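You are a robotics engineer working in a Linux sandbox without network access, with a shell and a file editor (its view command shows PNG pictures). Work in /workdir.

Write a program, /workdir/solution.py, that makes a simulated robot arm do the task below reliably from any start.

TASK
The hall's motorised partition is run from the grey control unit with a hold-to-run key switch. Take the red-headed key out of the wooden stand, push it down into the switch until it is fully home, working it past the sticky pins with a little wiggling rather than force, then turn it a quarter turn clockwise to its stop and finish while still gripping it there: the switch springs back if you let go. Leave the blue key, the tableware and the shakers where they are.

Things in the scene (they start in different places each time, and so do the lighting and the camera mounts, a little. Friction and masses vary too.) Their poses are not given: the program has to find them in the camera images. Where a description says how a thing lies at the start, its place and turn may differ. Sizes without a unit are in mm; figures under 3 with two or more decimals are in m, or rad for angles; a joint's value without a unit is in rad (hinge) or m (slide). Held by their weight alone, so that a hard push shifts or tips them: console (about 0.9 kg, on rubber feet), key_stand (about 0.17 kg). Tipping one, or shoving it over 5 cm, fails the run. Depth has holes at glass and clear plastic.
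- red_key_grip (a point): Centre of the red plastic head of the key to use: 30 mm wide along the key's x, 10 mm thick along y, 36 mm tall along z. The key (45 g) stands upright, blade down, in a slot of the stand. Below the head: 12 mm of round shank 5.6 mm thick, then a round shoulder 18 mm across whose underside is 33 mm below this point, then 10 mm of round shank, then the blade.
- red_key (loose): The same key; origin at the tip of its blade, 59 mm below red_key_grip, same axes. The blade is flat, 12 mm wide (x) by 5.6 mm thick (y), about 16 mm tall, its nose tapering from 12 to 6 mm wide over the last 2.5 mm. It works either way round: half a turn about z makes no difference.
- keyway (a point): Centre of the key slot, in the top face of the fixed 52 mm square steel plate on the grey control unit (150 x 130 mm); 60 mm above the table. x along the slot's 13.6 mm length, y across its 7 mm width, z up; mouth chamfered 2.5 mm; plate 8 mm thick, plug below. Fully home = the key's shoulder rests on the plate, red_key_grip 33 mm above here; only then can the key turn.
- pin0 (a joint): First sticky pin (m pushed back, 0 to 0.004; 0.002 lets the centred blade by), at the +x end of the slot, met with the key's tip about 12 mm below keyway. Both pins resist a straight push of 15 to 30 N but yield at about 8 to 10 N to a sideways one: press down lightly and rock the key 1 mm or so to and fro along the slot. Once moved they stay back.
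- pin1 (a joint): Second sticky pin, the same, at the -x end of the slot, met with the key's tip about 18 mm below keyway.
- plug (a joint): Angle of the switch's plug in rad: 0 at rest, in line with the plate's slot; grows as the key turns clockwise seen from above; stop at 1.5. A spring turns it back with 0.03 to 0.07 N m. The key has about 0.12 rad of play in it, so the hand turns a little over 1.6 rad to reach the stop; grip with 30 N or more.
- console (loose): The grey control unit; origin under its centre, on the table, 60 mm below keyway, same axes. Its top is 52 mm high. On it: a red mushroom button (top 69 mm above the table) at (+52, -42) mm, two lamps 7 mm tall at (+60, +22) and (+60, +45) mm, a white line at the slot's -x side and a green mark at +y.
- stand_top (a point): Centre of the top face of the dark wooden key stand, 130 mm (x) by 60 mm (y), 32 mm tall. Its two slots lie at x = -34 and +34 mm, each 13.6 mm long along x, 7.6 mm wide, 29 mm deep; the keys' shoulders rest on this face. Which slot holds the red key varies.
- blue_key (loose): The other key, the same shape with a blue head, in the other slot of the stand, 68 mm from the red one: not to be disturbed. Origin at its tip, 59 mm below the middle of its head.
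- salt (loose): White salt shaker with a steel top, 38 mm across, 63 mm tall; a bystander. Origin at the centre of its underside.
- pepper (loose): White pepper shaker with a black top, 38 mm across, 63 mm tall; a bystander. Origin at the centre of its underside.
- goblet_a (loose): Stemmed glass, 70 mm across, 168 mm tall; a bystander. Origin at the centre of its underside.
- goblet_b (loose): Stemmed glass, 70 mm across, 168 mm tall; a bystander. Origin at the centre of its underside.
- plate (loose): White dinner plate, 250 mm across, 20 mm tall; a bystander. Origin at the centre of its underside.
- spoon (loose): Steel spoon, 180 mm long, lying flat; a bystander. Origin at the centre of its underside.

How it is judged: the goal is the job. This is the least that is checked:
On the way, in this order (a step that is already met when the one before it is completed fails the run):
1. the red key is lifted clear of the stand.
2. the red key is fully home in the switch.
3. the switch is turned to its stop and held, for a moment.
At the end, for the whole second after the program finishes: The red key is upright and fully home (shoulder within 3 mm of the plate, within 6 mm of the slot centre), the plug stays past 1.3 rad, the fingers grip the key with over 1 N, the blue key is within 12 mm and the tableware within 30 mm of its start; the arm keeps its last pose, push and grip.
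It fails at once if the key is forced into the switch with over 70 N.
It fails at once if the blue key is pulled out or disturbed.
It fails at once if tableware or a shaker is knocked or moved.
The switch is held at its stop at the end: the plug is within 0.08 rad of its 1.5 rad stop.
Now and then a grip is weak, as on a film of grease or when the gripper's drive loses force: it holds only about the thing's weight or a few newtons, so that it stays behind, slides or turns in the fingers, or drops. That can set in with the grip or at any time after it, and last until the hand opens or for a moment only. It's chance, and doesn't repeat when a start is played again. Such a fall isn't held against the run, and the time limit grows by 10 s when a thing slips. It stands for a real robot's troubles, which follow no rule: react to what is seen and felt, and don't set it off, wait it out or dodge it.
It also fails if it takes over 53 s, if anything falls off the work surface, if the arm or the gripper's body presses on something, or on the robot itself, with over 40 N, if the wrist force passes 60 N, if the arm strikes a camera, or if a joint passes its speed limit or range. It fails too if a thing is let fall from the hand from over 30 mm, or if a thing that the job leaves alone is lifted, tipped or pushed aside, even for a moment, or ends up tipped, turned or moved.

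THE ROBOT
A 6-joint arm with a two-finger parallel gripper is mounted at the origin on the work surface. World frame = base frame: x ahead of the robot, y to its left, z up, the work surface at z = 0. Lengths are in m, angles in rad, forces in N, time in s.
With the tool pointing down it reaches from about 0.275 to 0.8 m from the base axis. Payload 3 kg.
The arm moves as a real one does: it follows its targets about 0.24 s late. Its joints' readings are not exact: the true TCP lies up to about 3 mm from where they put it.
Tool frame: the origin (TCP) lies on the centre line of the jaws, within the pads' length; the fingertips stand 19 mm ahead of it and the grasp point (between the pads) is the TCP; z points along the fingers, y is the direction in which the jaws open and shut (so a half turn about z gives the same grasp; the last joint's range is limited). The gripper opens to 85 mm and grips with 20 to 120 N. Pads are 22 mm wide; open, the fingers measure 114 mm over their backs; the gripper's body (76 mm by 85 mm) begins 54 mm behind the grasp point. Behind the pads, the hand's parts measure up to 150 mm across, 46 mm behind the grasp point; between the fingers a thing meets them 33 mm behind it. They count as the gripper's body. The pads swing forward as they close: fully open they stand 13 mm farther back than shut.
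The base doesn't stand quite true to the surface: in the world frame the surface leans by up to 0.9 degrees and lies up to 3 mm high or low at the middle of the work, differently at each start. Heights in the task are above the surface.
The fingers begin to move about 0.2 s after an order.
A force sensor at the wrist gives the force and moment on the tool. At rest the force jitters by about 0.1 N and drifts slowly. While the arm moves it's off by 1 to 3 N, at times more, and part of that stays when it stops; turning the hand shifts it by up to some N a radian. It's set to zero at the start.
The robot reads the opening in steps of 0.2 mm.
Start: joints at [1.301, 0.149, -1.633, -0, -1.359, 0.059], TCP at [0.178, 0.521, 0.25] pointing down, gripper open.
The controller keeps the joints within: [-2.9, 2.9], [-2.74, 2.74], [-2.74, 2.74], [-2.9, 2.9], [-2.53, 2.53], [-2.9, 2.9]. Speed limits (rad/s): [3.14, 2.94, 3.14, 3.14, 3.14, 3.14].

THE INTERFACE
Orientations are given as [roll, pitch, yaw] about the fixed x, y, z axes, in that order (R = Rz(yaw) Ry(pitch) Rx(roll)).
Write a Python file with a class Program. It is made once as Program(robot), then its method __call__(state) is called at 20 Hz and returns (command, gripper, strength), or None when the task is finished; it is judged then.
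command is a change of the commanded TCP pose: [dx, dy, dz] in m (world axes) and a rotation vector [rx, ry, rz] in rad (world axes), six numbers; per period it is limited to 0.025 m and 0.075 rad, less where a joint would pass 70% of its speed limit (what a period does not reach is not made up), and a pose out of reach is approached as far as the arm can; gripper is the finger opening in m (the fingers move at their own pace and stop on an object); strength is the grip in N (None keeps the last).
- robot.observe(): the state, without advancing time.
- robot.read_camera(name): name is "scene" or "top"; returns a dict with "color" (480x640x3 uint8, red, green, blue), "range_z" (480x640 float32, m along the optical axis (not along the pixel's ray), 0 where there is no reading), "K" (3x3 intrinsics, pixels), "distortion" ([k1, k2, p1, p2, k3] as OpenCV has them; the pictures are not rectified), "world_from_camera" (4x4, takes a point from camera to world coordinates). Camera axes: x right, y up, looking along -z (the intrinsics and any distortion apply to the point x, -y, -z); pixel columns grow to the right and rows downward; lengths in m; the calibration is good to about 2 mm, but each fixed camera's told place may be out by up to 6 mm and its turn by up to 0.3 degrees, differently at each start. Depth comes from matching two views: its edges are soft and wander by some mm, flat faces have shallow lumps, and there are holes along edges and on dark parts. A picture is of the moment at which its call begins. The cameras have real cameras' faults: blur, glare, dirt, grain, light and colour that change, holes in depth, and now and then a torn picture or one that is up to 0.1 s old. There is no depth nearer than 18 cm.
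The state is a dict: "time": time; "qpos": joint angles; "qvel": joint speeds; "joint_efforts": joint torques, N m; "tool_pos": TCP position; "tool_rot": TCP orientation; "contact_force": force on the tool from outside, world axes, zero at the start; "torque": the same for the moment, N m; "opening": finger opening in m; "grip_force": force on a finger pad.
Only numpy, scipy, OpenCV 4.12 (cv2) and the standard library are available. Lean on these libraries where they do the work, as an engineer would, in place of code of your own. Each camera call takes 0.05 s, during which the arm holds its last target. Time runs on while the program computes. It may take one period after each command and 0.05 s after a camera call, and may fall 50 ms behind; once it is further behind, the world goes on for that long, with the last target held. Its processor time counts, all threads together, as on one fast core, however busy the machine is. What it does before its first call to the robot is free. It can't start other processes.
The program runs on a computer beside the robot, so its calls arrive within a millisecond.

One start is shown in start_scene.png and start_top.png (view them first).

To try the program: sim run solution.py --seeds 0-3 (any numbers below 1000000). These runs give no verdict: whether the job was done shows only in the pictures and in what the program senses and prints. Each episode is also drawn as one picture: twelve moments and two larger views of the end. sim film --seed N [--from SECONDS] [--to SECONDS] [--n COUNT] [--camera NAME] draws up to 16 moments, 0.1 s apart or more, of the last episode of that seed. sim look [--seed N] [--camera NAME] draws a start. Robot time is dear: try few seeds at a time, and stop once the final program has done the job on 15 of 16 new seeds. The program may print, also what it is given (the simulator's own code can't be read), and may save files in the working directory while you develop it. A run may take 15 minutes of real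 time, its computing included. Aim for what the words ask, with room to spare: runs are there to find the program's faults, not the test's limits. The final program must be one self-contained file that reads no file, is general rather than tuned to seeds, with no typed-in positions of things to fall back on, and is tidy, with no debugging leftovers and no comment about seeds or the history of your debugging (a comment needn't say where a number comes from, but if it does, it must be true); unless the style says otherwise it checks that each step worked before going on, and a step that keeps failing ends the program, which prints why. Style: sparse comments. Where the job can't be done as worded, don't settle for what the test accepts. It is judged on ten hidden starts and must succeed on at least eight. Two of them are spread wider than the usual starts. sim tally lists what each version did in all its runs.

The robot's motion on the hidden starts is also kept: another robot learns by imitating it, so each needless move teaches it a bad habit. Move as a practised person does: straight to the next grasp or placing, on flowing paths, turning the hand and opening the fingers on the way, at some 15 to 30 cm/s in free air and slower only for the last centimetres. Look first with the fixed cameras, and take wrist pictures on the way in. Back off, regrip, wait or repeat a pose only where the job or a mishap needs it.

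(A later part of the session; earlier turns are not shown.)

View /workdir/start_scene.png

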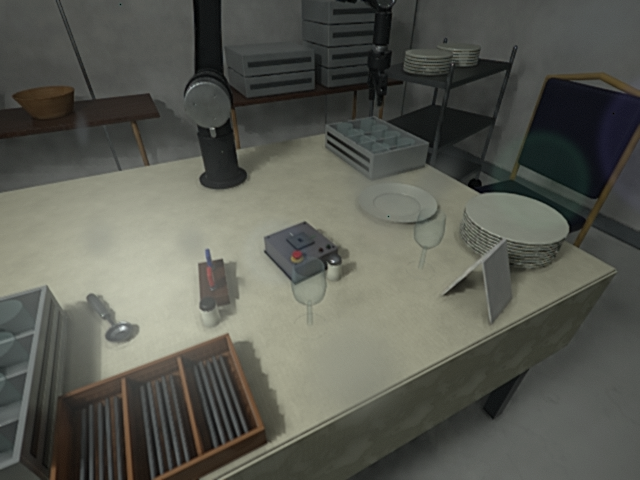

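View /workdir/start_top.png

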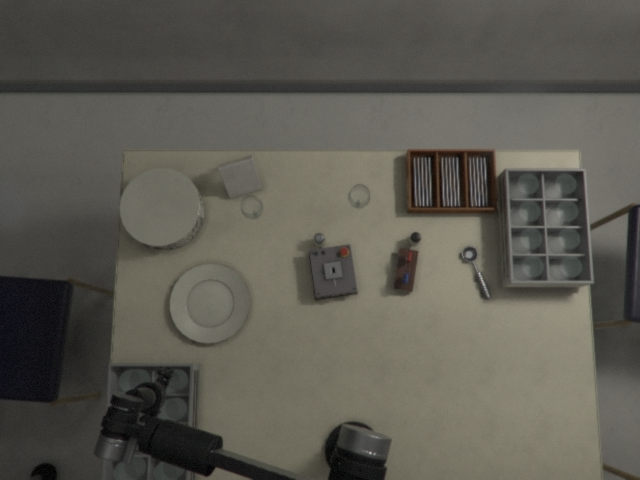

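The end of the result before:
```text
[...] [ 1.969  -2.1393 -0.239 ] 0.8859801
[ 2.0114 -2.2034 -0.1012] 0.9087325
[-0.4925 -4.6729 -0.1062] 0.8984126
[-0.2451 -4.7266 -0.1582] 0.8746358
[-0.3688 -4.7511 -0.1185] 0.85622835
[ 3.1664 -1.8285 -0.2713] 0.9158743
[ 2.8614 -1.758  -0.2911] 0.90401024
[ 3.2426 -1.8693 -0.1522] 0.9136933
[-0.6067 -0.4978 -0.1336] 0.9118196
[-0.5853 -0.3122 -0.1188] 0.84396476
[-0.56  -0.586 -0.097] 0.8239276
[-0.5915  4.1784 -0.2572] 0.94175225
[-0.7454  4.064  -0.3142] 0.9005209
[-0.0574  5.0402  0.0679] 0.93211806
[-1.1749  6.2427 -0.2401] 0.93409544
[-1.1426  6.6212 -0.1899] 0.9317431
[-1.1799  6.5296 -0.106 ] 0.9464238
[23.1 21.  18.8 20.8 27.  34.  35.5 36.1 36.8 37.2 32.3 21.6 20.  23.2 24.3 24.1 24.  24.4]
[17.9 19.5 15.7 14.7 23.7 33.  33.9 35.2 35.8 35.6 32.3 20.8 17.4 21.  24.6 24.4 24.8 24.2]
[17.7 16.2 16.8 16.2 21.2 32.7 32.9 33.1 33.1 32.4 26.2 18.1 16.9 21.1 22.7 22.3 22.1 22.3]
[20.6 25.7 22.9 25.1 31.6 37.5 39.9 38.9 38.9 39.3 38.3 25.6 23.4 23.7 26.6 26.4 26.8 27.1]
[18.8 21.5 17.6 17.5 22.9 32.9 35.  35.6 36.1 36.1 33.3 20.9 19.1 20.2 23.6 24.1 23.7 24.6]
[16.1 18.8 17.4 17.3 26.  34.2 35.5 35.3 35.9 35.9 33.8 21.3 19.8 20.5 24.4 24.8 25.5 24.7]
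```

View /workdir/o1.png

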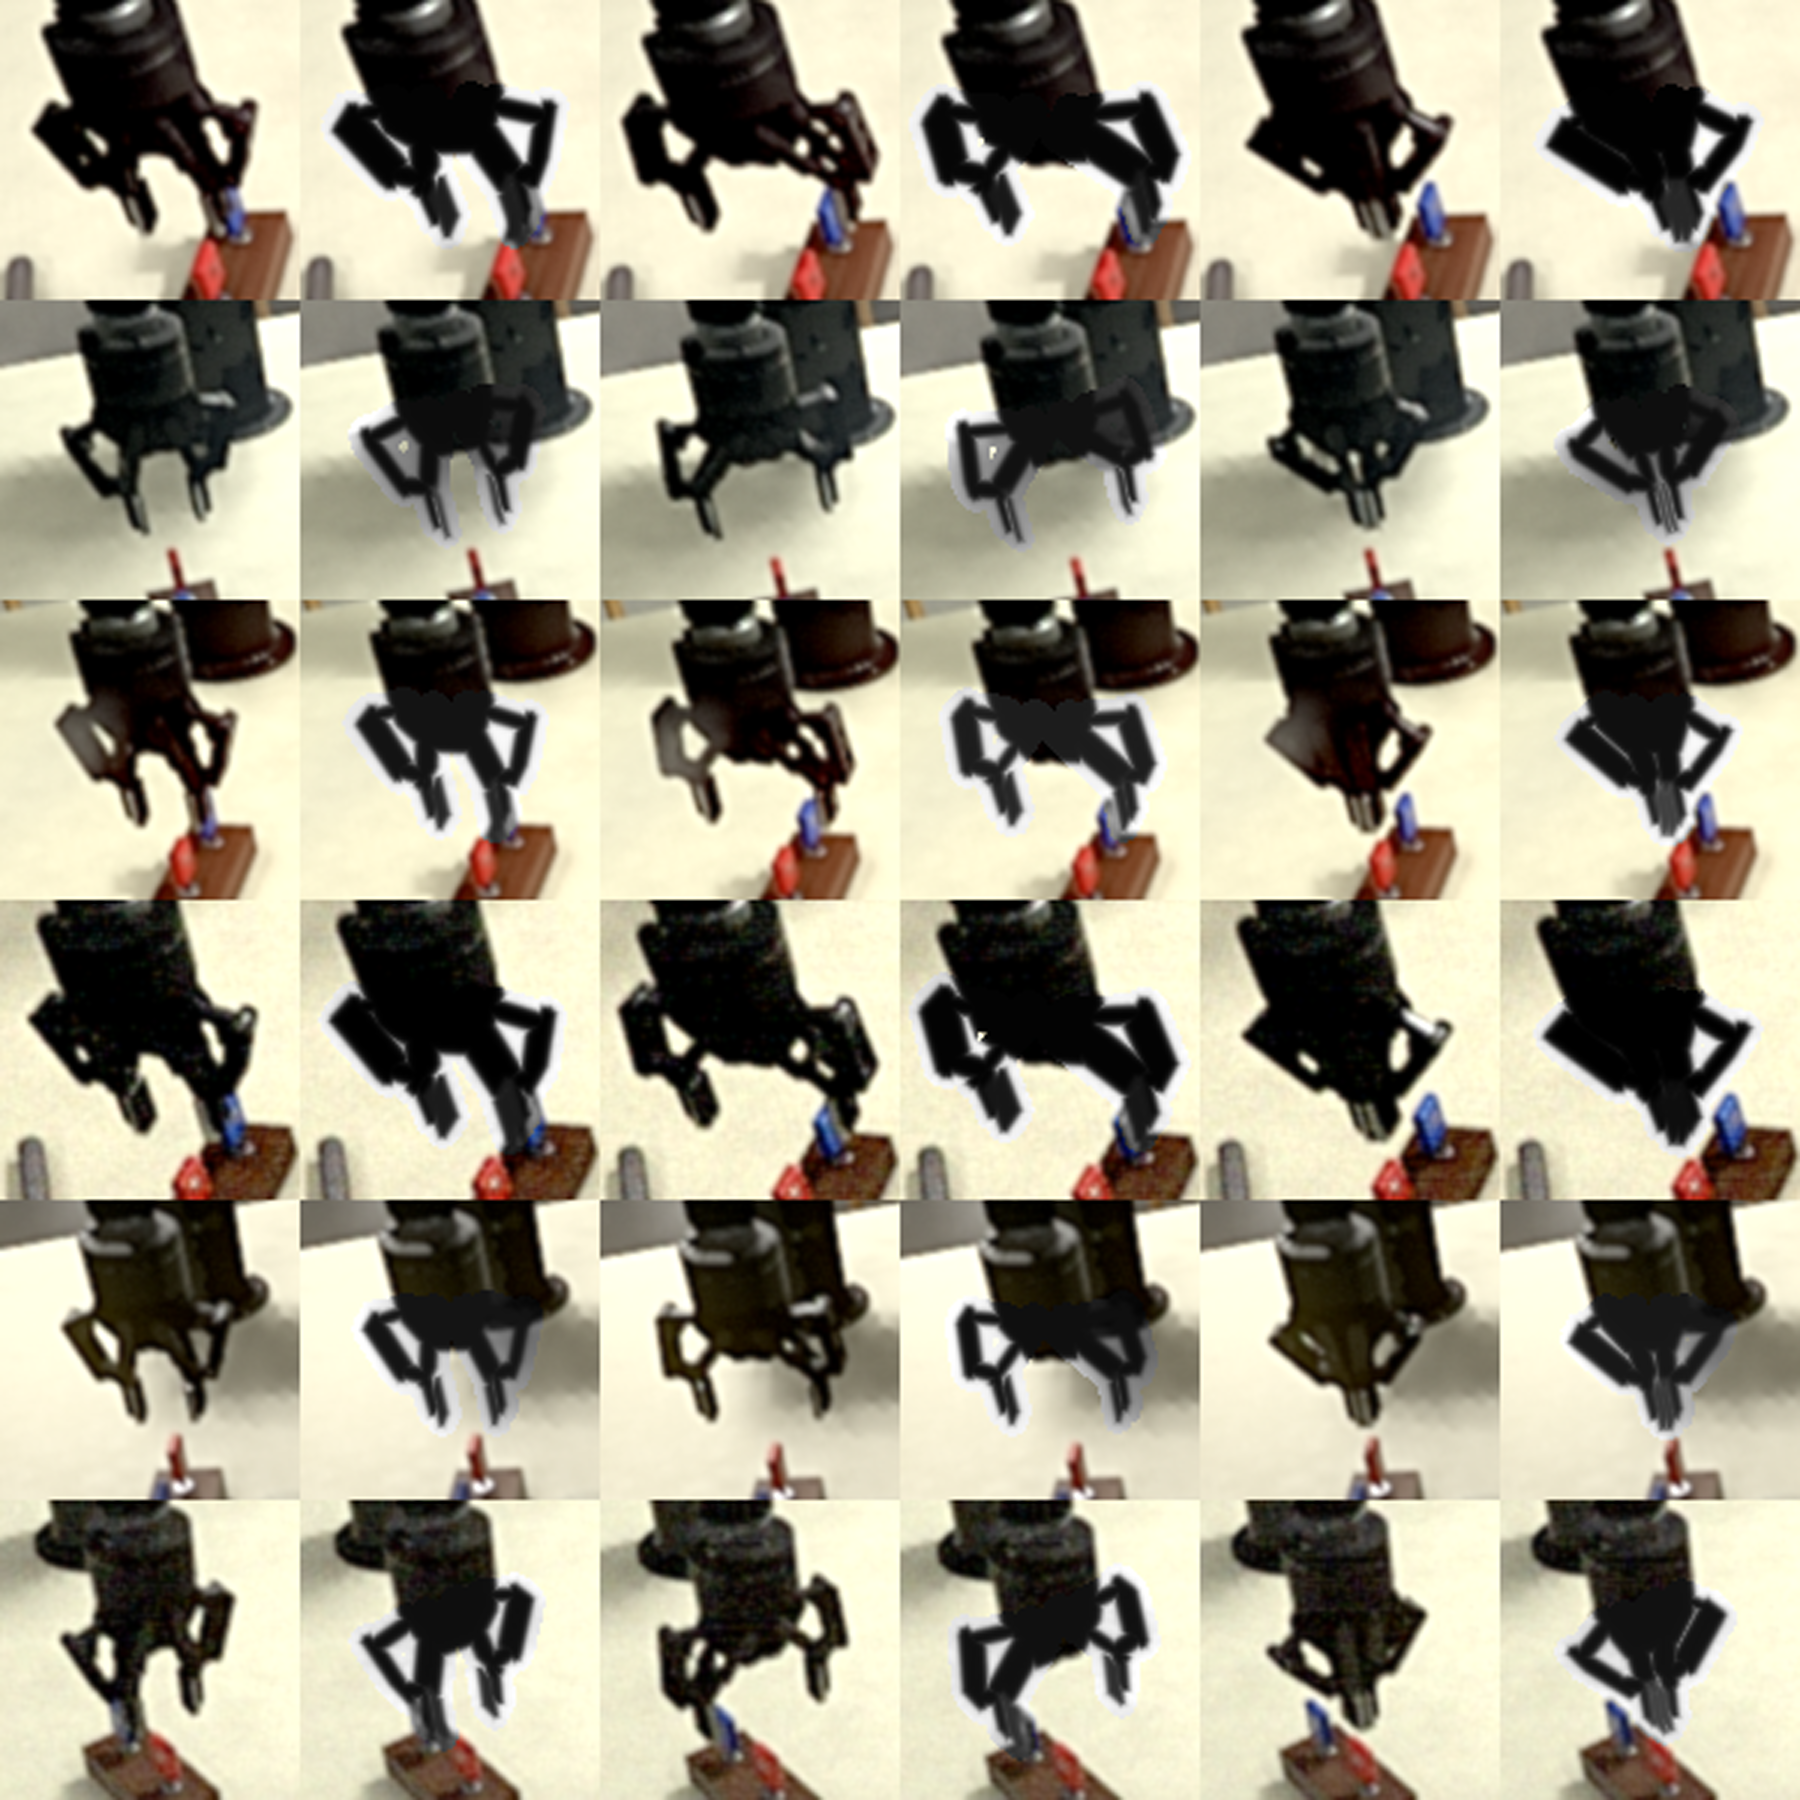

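```bash
cd /workdir; cat > vision.py <<'E'
"""Take the red key from its stand, work it into the key switch, turn it and hold it at the stop."""
from itertools import product

import cv2
import numpy as np
from scipy.spatial.transform import Rotation

cv2.setNumThreads(1)

DT = 0.05
UP = np.array([0.0, 0.0, 1.0])
CONSOLE = (0.150, 0.130)
STAND = (0.130, 0.060)
STAND_TOP = 0.032
PLATE_TOP = 0.060
SLOT_X = 0.034
HEAD_TO_SHOULDER = 0.033
HEAD_TO_TIP = 0.059
GOBLET_RADIUS, GOBLET_HEIGHT = 0.035, 0.168
CELL = 0.005
MAP_X, MAP_Y = np.arange(0.15, 0.92, CELL), np.arange(-0.6, 0.6, CELL)


class Failure(Exception):
    pass


def rz(angle):
    c, s = np.cos(angle), np.sin(angle)
    return np.array([[c, -s, 0], [s, c, 0], [0, 0, 1.0]])


def unit(v):
    return v / np.linalg.norm(v)


def grid(xs, ys, z):
    x, y = np.meshgrid(xs, ys, indexing="ij")
    return np.stack([x, y, np.full_like(x, z)], -1)


# ---------------------------------------------------------------- cameras

class View:
    """Several frames of one camera, merged."""

    def __init__(self, frames):
        K, pose = np.array(frames[0]["K"]), np.array(frames[0]["world_from_camera"])
        self.focal, self.centre = K[[0, 1], [0, 1]], K[:2, 2]
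        self.k1 = frames[0]["distortion"][0]
        self.R, self.eye = pose[:3, :3] * [1, -1, -1], pose[:3, 3]
        pictures = [f["color"].astype(np.float32) for f in frames]
        if len(pictures) == 3:
            a, b, c = [p * (100 / p[::8, ::8].mean()) for p in pictures]
            pictures = [np.maximum(np.minimum(a, b), np.minimum(np.maximum(a, b), c))]
        self.color = cv2.GaussianBlur(pictures[0], (0, 0), 0.6)
        depths = np.array([f["range_z"] for f in frames])
        self.depth = depths.sum(0) / np.maximum((depths > 0).sum(0, dtype=np.float32), 1)

    def project(self, points):
        q = (points - self.eye) @ self.R
        n = q[..., :2] / q[..., 2:]
        return n * (1 + self.k1 * (n * n).sum(-1, keepdims=True)) * self.focal + self.centre

    def rays(self, u, v):
        x, y = (u - self.centre[0]) / self.focal[0], (v - self.centre[1]) / self.focal[1]
        scale = 1 + self.k1 * (x * x + y * y)
        return np.stack([x / scale, y / scale, np.ones_like(x)], -1) @ self.R.T

    def points(self, u, v):
        return self.eye + self.rays(u, v) * self.depth[v, u][..., None]

    def at_height(self, u, v, z):
        ray = self.rays(u, v)
        return self.eye + ray * (z - self.eye[2]) / ray[..., 2:]

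    def sample(self, image, points):
        return cv2.remap(image, self.project(points).astype(np.float32), None, cv2.INTER_LINEAR)


def table_plane(view, centre, radius):
    """Coefficients of z = a x + b y + c for the table around centre."""
    v, u = np.nonzero(view.depth[::3, ::3])
    p = view.points(3 * u, 3 * v)
    p = p[(np.linalg.norm(p[:, :2] - centre, axis=1) < radius) & (abs(p[:, 2]) < 0.04)]
    A = np.c_[p[:, :2], np.ones(len(p))]
    plane = np.array([0, 0, np.median(p[:, 2])])
    for tolerance in (0.015, 0.008, 0.006):
        near = abs(A @ plane - p[:, 2]) < tolerance
        plane = np.linalg.lstsq(A[near], p[near, 2], rcond=None)[0]
    return plane


def level(plane, p):
    return p[..., :2] @ plane[:2] + plane[2]


def height_image(view, plane):
    v, u = np.mgrid[:480, :640]
    p = view.points(u, v)
    valid = (view.depth > 0).astype(np.float32)
    height = (p[..., 2] - level(plane, p)).astype(np.float32)
    return cv2.blur(height * valid, (3, 3)) / np.maximum(cv2.blur(valid, (3, 3)), 1e-3)


def find_block(top, heights, size, z):
    """Rough (x, y, yaw) of the free-standing block of this footprint and height."""
    h = top.sample(heights, grid(MAP_X, MAP_Y, z))
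    raised = (h > z - 0.016).astype(np.float32)
    fitting = raised * (h < 0.09)
    span = np.arange(-23, 24) * CELL
    best = (-1.0, None)
    for yaw in np.radians(np.arange(-90, 90, 10)):
        outside = (abs(grid(span, span, 0) @ rz(yaw))[..., :2] - np.array(size) / 2).max(-1)
        core, rim = np.float32(outside < -0.002), np.float32(abs(outside - 0.011) < 0.006)
        score = cv2.filter2D(fitting, -1, core / core.sum()) - cv2.filter2D(raised, -1, rim / rim.sum())
        i, j = np.unravel_index(score.argmax(), score.shape)
        if score[i, j] > best[0]:
            best = (score[i, j], np.array([MAP_X[i], MAP_Y[j], yaw]))
    if best[0] < 0.6:
        raise Failure(f"no block of {size} m is in view")
    return best[1]


def find_goblets(top):
    """Glass gives no depth: a goblet is a hole the size of its bowl."""
    holes = cv2.morphologyEx(np.uint8(top.depth == 0), cv2.MORPH_CLOSE, np.ones((3, 3)))
    holes = cv2.morphologyEx(holes, cv2.MORPH_OPEN, cv2.getStructuringElement(cv2.MORPH_ELLIPSE, (15, 15)))
    _, _, stats, centres = cv2.connectedComponentsWithStats(holes)
    found = [top.at_height(*c, 0.12)[:2] for s, c in zip(stats[1:], centres[1:]) if s[4] < 900]
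    return [p for p in found if MAP_X[0] < p[0] < MAP_X[-1] and abs(p[1]) < 0.4]


def tint(view, points):
    """How much redder than blue the picture is at these points."""
    red, _, blue = view.sample(view.color, points).mean((0, 1))
    return (red - blue) / (red + blue + 1)


# ---------------------------------------------------------------- shape models, as lists of convex parts

def box(centre, size):
    return np.array(centre) + np.array(list(product((-0.5, 0.5), repeat=3))) * size


def drum(x, y, radius, z0, z1, sides=10):
    angles = np.arange(sides) * 2 * np.pi / sides
    return np.array([[x + radius * np.cos(a), y + radius * np.sin(a), z] for z in (z0, z1) for a in angles])


def block_faces(size, z0, z1, eye):
    (x, y), middle = size, (z0 + z1) / 2
    return [box((0, 0, middle), (x, y, z1 - z0)),
            box((np.sign(eye[0]) * x / 2, 0, middle), (0, y, z1 - z0)),
            box((0, 0, z1), (x, y, 0))]


def console_parts(eye):
    return [*block_faces(CONSOLE, 0.002, 0.052, eye), box((-0.038, 0, 0.052), (0.018, 0.003, 0)),
            *block_faces((0.052, 0.052), 0.052, PLATE_TOP, eye), box((0, 0, 0.0595), (0.016, 0.0095, 0)),
            drum(0.06, 0.022, 0.005, 0.052, 0.059, 6), drum(0.06, 0.045, 0.005, 0.052, 0.059, 6),
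            drum(0.052, -0.042, 0.016, 0.052, 0.056), drum(0.052, -0.042, 0.012, 0.061, 0.069)]


def stand_parts(eye):
    parts = block_faces(STAND, 0, STAND_TOP, eye)
    for x in np.array([-SLOT_X, SLOT_X]) * np.sign(eye[0]):
        parts += [drum(x, 0, 0.009, STAND_TOP, STAND_TOP + 0.003, 8),
                  box((x, 0, STAND_TOP + HEAD_TO_SHOULDER), (0.03, 0.01, 0.036))]
    return parts


def hand_parts(opening):
    """The two pads, the finger linkages and the body, in the tool frame."""
    def link(p, q, half_width, radius):
        ring = drum(0, 0, radius, 0, 0, 6)[:6, :2]
        return np.array([[x, *(end + r)] for x in (-half_width, half_width) for end in (p, q) for r in ring])

    gap = opening / 2
    swing = np.arcsin((gap - 0.0055) / 0.0575)
    inner_pivot, outer_pivot = np.array([0.0132, -0.0825]), np.array([0.0306, -0.0885])
    knuckle = inner_pivot + 0.0575 * np.array([np.sin(swing), np.cos(swing)])
    heel = knuckle + [0.018, -0.0065]
    elbow = outer_pivot + rz(0.7 - swing)[:2, :2] @ [0.0315, -0.0038]
    finger = [box((0, gap + 0.0026, knuckle[1] + 0.025), (0.022, 0.0052, 0.038)),
              box((0, gap + 0.0088, knuckle[1] + 0.0175), (0.0168, 0.0076, 0.035)),
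              link(inner_pivot, knuckle, 0.0134, 0.006), link(knuckle, heel, 0.0062, 0.006),
              link(heel, elbow, 0.0116, 0.006), link(outer_pivot, elbow, 0.006, 0.0045)]
    body = np.vstack([drum(0, 0, 0.0377, -0.15, -0.0885, 16), box((0, 0, -0.054), (0.015, 0.043, 0))])
    return [part * [1, side, 1] for part in finger for side in (1, -1)] + [body]


# ---------------------------------------------------------------- fitting the models to pictures

def coverage(corners, pixels, blur, grow=0.0):
    """Share of each pixel that the convex hull of corners covers."""
    hull = cv2.convexHull(corners.astype(np.float32))[:, 0]
    edge = np.roll(hull, -1, 0) - hull
    normal = edge[:, ::-1] * np.float32([1, -1]) / (np.linalg.norm(edge, axis=1, keepdims=True) + 1e-6)
    distance = (normal @ pixels.T - (normal * hull).sum(1)[:, None]).max(0)
    return 0.5 - 0.5 * np.tanh((distance - np.float32(grow)) / np.float32(1.2 * blur))


def pixels_near(outlines, margin, stride=1):
    mask = np.zeros((480, 640), np.uint8)
    for corners in outlines:
        hull = cv2.convexHull(np.round(corners).astype(np.int32))
        cv2.fillConvexPoly(mask, hull, 1)
        cv2.polylines(mask, [hull], True, 1, 2 * margin)
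    v, u = np.nonzero(mask[::stride, ::stride])
    return u * stride, v * stride


def softened(view, blur):
    return cv2.GaussianBlur(view.color, (0, 0), blur) if blur > 1 else view.color


def match(regions, colors, x, steps):
    """Robust Gauss-Newton on x, the regions' colours being solved for. Returns x and the variance explained."""
    weight = np.ones((len(colors), 1), np.float32)
    for _ in range(5):
        drawn = regions(x)
        A = drawn * weight
        inverse = np.float32(np.linalg.inv(np.float64(A.T @ A) + 0.01 * np.eye(A.shape[1])))
        paint = inverse @ (A.T @ (colors * weight))
        residual = colors - drawn @ paint
        slopes = [(regions(x + step) - drawn) @ paint * weight for step in np.diag(steps)]
        J = np.array([(s - A @ (inverse @ (A.T @ s))).ravel() for s in slopes], float)
        x = x + steps * np.clip(np.linalg.lstsq(J @ J.T, J @ (residual * weight).ravel(), rcond=None)[0], -25, 25)
        error = np.linalg.norm(residual, axis=1, keepdims=True)
        weight = 1 / np.sqrt(1 + (error / (3 * np.median(error) + 1e-3)) ** 2)
    return x, 1 - (residual ** 2).sum() / ((colors - colors.mean(0)) ** 2).sum()


def fit_block(view, model, pose, z, blurs, hidden=None):
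    """Refine (x, y, yaw) of a model standing at height z, ignoring the pixels marked in hidden."""
    parts = model((view.eye - [*pose[:2], 0]) @ rz(pose[2]))
    corners, cuts = np.vstack(parts), np.cumsum([len(p) for p in parts])[:-1]

    def outlines(x):
        return np.split(view.project(corners @ rz(x[2]).T + [x[0], x[1], z]), cuts)

    for blur in blurs:
        u, v = pixels_near(outlines(pose), int(2 + 2.5 * blur), 2 if blur > 1 else 1)
        if hidden is not None:
            u, v = u[~hidden[v, u]], v[~hidden[v, u]]
        pixels = np.float32(np.c_[u, v])
        bearing = np.arctan2(v - v.mean(), u - u.mean())
        table = np.float32([np.ones(len(u))] + [f(k * bearing) for k in (1, 2, 3) for f in (np.cos, np.sin)])

        def regions(x):
            rows, uncovered = [], 1
            for outline in outlines(x)[::-1]:
                rows.append(uncovered * coverage(outline, pixels, blur))
                uncovered = uncovered - rows[-1]
            return np.vstack([rows, table * uncovered]).T

        pose, score = match(regions, softened(view, blur)[v, u], pose, np.array([3e-4, 3e-4, 4e-3]))
    return pose, score


def neighbours(view, plane, pose, size):
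    """Pixels of things that stand beside a block and may hide it."""
    u, v = pixels_near([view.project(box((*pose[:2], 0.04), (0.26, 0.26, 0.08)))], 1)
    p = view.points(u, v)
    outside = (abs((p - [*pose[:2], 0]) @ rz(pose[2]))[:, :2] - np.array(size) / 2).max(1) > 0.01
    mask = np.zeros((480, 640), np.uint8)
    mask[v, u] = outside & (p[:, 2] - level(plane, p) > 0.015) & (view.depth[v, u] > 0)
    return cv2.dilate(cv2.morphologyEx(mask, cv2.MORPH_OPEN, np.ones((3, 3))), np.ones((9, 9))) > 0


def hand_offset(view, empty, position, rotation, opening):
    """Where the camera sees the hand, less where the joints put it; empty is the view without the hand."""
    parts = hand_parts(opening)
    corners, cuts = np.vstack(parts) @ rotation.T + position, np.cumsum([len(p) for p in parts])[:-1]
    sight = unit(position - 0.03 * rotation[:, 2] - view.eye)
    side = unit(np.cross(sight, UP))
    across = np.array([side, np.cross(side, sight)])

    def outlines(x):
        return np.split(view.project(corners + x[:2] @ across), cuts)

    x = np.zeros(3)
    for blur in (2.5, 0.8):
        u, v = pixels_near(outlines(x)[:-1], int(2 + 2 * blur), 2 if blur > 1 else 1)
        pixels = np.float32(np.c_[u, v])
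        a, b = (pixels - pixels.mean(0)).T / 30
        behind = softened(empty, blur)[v, u].mean(1) / 100 * np.array([np.ones_like(a), a, b, a * a, a * b, b * b])

        def regions(x):
            covered = [coverage(outline, pixels, blur, x[2]) for outline in outlines(x)]
            hand = np.max(covered, 0)
            return np.vstack([hand, np.maximum(*covered[:2]), behind * (1 - hand)]).T

        x, score = match(regions, softened(view, blur)[v, u].mean(1, keepdims=True), x, np.array([3e-4, 3e-4, 0.05]))
    offset = x[:2] @ across

    # The outline gives two directions; the depth of the round body gives the third.
    u, v = pixels_near([view.project(box((0, 0, -0.13), (0.08, 0.08, 0.03)) @ rotation.T + position)], 2)
    p = (view.points(u, v) - position - offset) @ rotation
    radius = np.linalg.norm(p[:, :2], axis=1)
    facing = -(p[:, :2] @ (sight @ rotation)[:2]) / radius
    body = (abs(p[:, 2] + 0.129) < 0.012) & (abs(radius - 0.036) < 0.015) & (facing > 0.8 * facing.max())
    if body.sum() > 20:
        offset = offset + sight * np.median((0.036 - radius[body]) / facing[body])
    return offset, score


class Survey:
    """Poses of the red key and the keyway as the scene camera sees them; the top camera finds them first."""

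    def __init__(self, top, scene):
        self.top, self.scene = top, scene
        self.top_plane = table_plane(top, (0.5, 0), 0.4)
        heights = height_image(top, self.top_plane)
        console, stand = find_block(top, heights, CONSOLE, 0.052), find_block(top, heights, STAND, STAND_TOP)
        patch = np.arange(-2, 3) * 0.002
        console = max((console + [0, 0, turn] for turn in np.arange(-1, 3) * np.pi / 2), key=lambda pose: tint(
            top, (grid(patch, patch, 0.069) + [0.052, -0.042, 0]) @ rz(pose[2]).T + [*pose[:2], 0]))
        console, _ = fit_block(top, console_parts, console, 0, (2, 0.8))
        stand, _ = fit_block(top, stand_parts, stand, 0, (2, 0.8))
        slots = [rz(stand[2]) @ [x, 0, 0] for x in (-SLOT_X, SLOT_X)]
        tints = [tint(top, grid(2 * patch, patch / 2, 0.078) @ rz(stand[2]).T + s + [*stand[:2], 0]) for s in slots]
        if abs(tints[0] - tints[1]) < 0.05:
            raise Failure("the red key can't be told from the blue one")
        red = slots[int(np.argmax(tints))]

        self.plane = table_plane(scene, (console[:2] + stand[:2]) / 2, 0.28)
        from_top, seen, scores = np.array([console, stand]), [], []
        for pose, model, size in ((console, console_parts, CONSOLE), (stand, stand_parts, STAND)):
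            if seen:
                pose = pose + seen[0] - console
            z = level(self.plane, pose)
            pose, _ = fit_block(scene, model, pose, z, (3,) if seen else (4, 2))
            pose, score = fit_block(scene, model, pose, z, (1.5, 0.8), neighbours(scene, self.plane, pose, size))
            seen.append(pose)
            scores.append(score)
        self.raw = (np.array(seen) - from_top, scores)
        shifts = (seen - from_top)[:, :2]
        self.top_shift = shifts.mean(0)
        console_xy, stand_xy = from_top[:, :2] + (shifts + self.top_shift) / 2
        self.keyway = np.array([*console_xy, level(self.plane, console_xy) + PLATE_TOP])
        self.key = np.array([*stand_xy, level(self.plane, stand_xy) + STAND_TOP + HEAD_TO_SHOULDER]) + red
        self.keyway_yaw, self.key_yaw = (2 * console[2] + seen[0][2]) / 3, stand[2]
        self.goblets = [g + self.top_shift for g in find_goblets(top)]
E
cat > v7.py <<'E'
from vision import *
import pickle,glob,time
np.set_printoptions(precision=1,suppress=True,linewidth=200)
for f in sorted(glob.glob('data/*'))+sorted(glob.glob('d2/*')):
    d=pickle.load(open(f,'rb'));D=None
    if 'd2' in f: D=d[0];d=D[0]
    t=time.process_time();s=Survey(View(d['top'][:3]),View(d['scene'][:3]))
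    print((s.raw[0]*[1e3,1e3,57.3]).ravel(),np.round(s.raw[1],2)*100,s.key*1e3,s.keyway*1e3,np.array(s.goblets).ravel()*1e3,(s.plane-s.top_plane)[:2]*57.3,round(time.process_time()-t,2))
    if D:
      for d in D[1:]:
        st=d['st'];o,q=hand_offset(View(d['scene'][:1]),s.scene,st['tool_pos'],Rotation.from_euler('xyz',st['tool_rot']).as_matrix(),st['opening']);print('   ',o*1e3,q,(s.key-o)*1e3)
E
OMP_NUM_THREADS=1 python3 v7.py
```

```text
[ 7.1  3.2 -0.7  3.7  5.9 -0.5] [82. 91.] [ 618.5 -257.3   59.8] [429.1 135.5  53.8] [785.    0.2 695.4 319. ] [0.2 0.1] 0.41
[-6.   0.2 -0.6 -6.9  2.1  0.6] [89. 94.] [ 475.  -149.    58.4] [621.8 179.2  58.8] [759.3 -18.6 707.8 310.6] [-0.1  0.4] 0.39
[-2.9 -1.  -1.5 -5.5 -2.7 -0.9] [91. 93.] [510.5 -72.9  71.5] [663.3 206.1  68.8] [736.1 325.9 721.3  48.5] [-0.2  0. ] 0.39
[ 10.7 -14.8  -0.4   8.1 -13.9  -0.6] [91. 96.] [ 410.7 -140.2   63.2] [622.3 108.4  56.6] [762.9 -48.4 709.  261.6] [ 0.2 -0.1] 0.39
[ 8.6  3.1 -0.2  2.1  4.2  0.1] [92. 82.] [ 574.3 -135.5   68.9] [495.  167.8  65.3] [749.5 296.6 732.8  11.2] [0.1 0.2] 0.37
[ 5.2 -1.6 -0.4  8.9 -3.3  1. ] [87. 93.] [ 612.3 -275.7   62.2] [665.7 128.5  60.2] [770.2 -24.8 710.2 277.1] [-0.1 -0.3] 0.39
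[ 7.   2.  -0.4 12.9 -1.5  2.5] [88. 65.] [ 423.5 -111.4   73.9] [671.5  71.9  66.1] [712.4 332.5 669.2 -78.6] [-0.   0.1] 0.38
[ 2.4  2.1 -0.3  0.5  2.5 -0.4] [85. 91.] [493.7 -88.3  66.4] [586.7  69.7  63.5] [779.9  -5.1 706.  338.7] [-0.4  0.1] 0.38
[ 6.7  3.3 -0.8  3.8  5.9 -0.5] [81. 91.] [ 618.5 -257.3   59.9] [428.9 135.6  53.6] [784.9   0.2 695.3 319.1] [0.2 0. ] 0.38
    [ 1.7  2.  -1.4] 0.91285944 [ 616.8 -259.3   61.3]
    [ 1.6  2.1 -1.5] 0.88514733 [ 617.  -259.4   61.3]
    [ 1.8  2.1 -1.4] 0.9078547 [ 616.7 -259.4   61.3]
[ 10.6 -14.8  -0.4   8.1 -13.9  -0.6] [91. 96.] [ 410.7 -140.2   63.1] [622.2 108.4  56.6] [762.8 -48.4 708.9 261.6] [ 0.2 -0.1] 0.37
    [ 1.8 -0.7 -4.5] 0.89951056 [ 408.9 -139.5   67.6]
    [ 1.4 -0.4 -4.7] 0.87728566 [ 409.3 -139.7   67.9]
    [ 0.7 -0.5 -5.1] 0.8602935 [ 410.  -139.7   68.3]
[-6.1  0.2 -0.6 -6.8  2.1  0.6] [89. 94.] [ 475.1 -149.    58.5] [621.8 179.3  58.8] [759.3 -18.6 707.8 310.6] [-0.1  0.4] 0.38
    [-1.4  3.3 -3.4] 0.91409236 [ 476.5 -152.3   61.8]
    [-2.5  3.  -3.9] 0.9039483 [ 477.5 -152.    62.4]
    [-2.6  3.4 -4.2] 0.91288954 [ 477.7 -152.4   62.7]
[ 5.2 -1.6 -0.4  8.8 -3.3  1.1] [87. 93.] [ 612.3 -275.7   62.1] [665.8 128.4  60.3] [770.2 -24.8 710.2 277.1] [-0.1 -0.2] 0.38
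    [ 3.8 -0.3  2.1] 0.91074085 [ 608.6 -275.4   60. ]
    [ 3.9 -0.3  2.6] 0.8444717 [ 608.4 -275.4   59.6]
    [ 3.3 -0.4  1.7] 0.820508 [ 609.  -275.3   60.5]
[ 6.9  2.1 -0.4 13.1 -1.4  2.6] [88. 64.] [ 423.7 -111.4   73.9] [671.5  72.   66.1] [712.5 332.5 669.2 -78.5] [-0.   0.1] 0.38
    [-2.4 -0.4  3.3] 0.94311845 [ 426.1 -111.    70.6]
    [-2.  -0.5  3.5] 0.89740056 [ 425.6 -110.8   70.4]
    [-1.5  0.   4.7] 0.93243897 [ 425.2 -111.4   69.2]
[-2.8 -1.3 -1.7 -5.8 -2.7 -0.9] [89. 92.] [510.3 -73.   71.5] [663.3 205.9  68.8] [736.  325.7 721.2  48.4] [-0.2  0. ] 0.39
    [-4.2 -0.3  4.6] 0.9299086 [514.5 -72.6  66.9]
    [-3.5 -0.4  5.6] 0.93169737 [513.8 -72.6  65.9]
    [-4.  -0.3  5. ] 0.943856 [514.3 -72.6  66.5]
```

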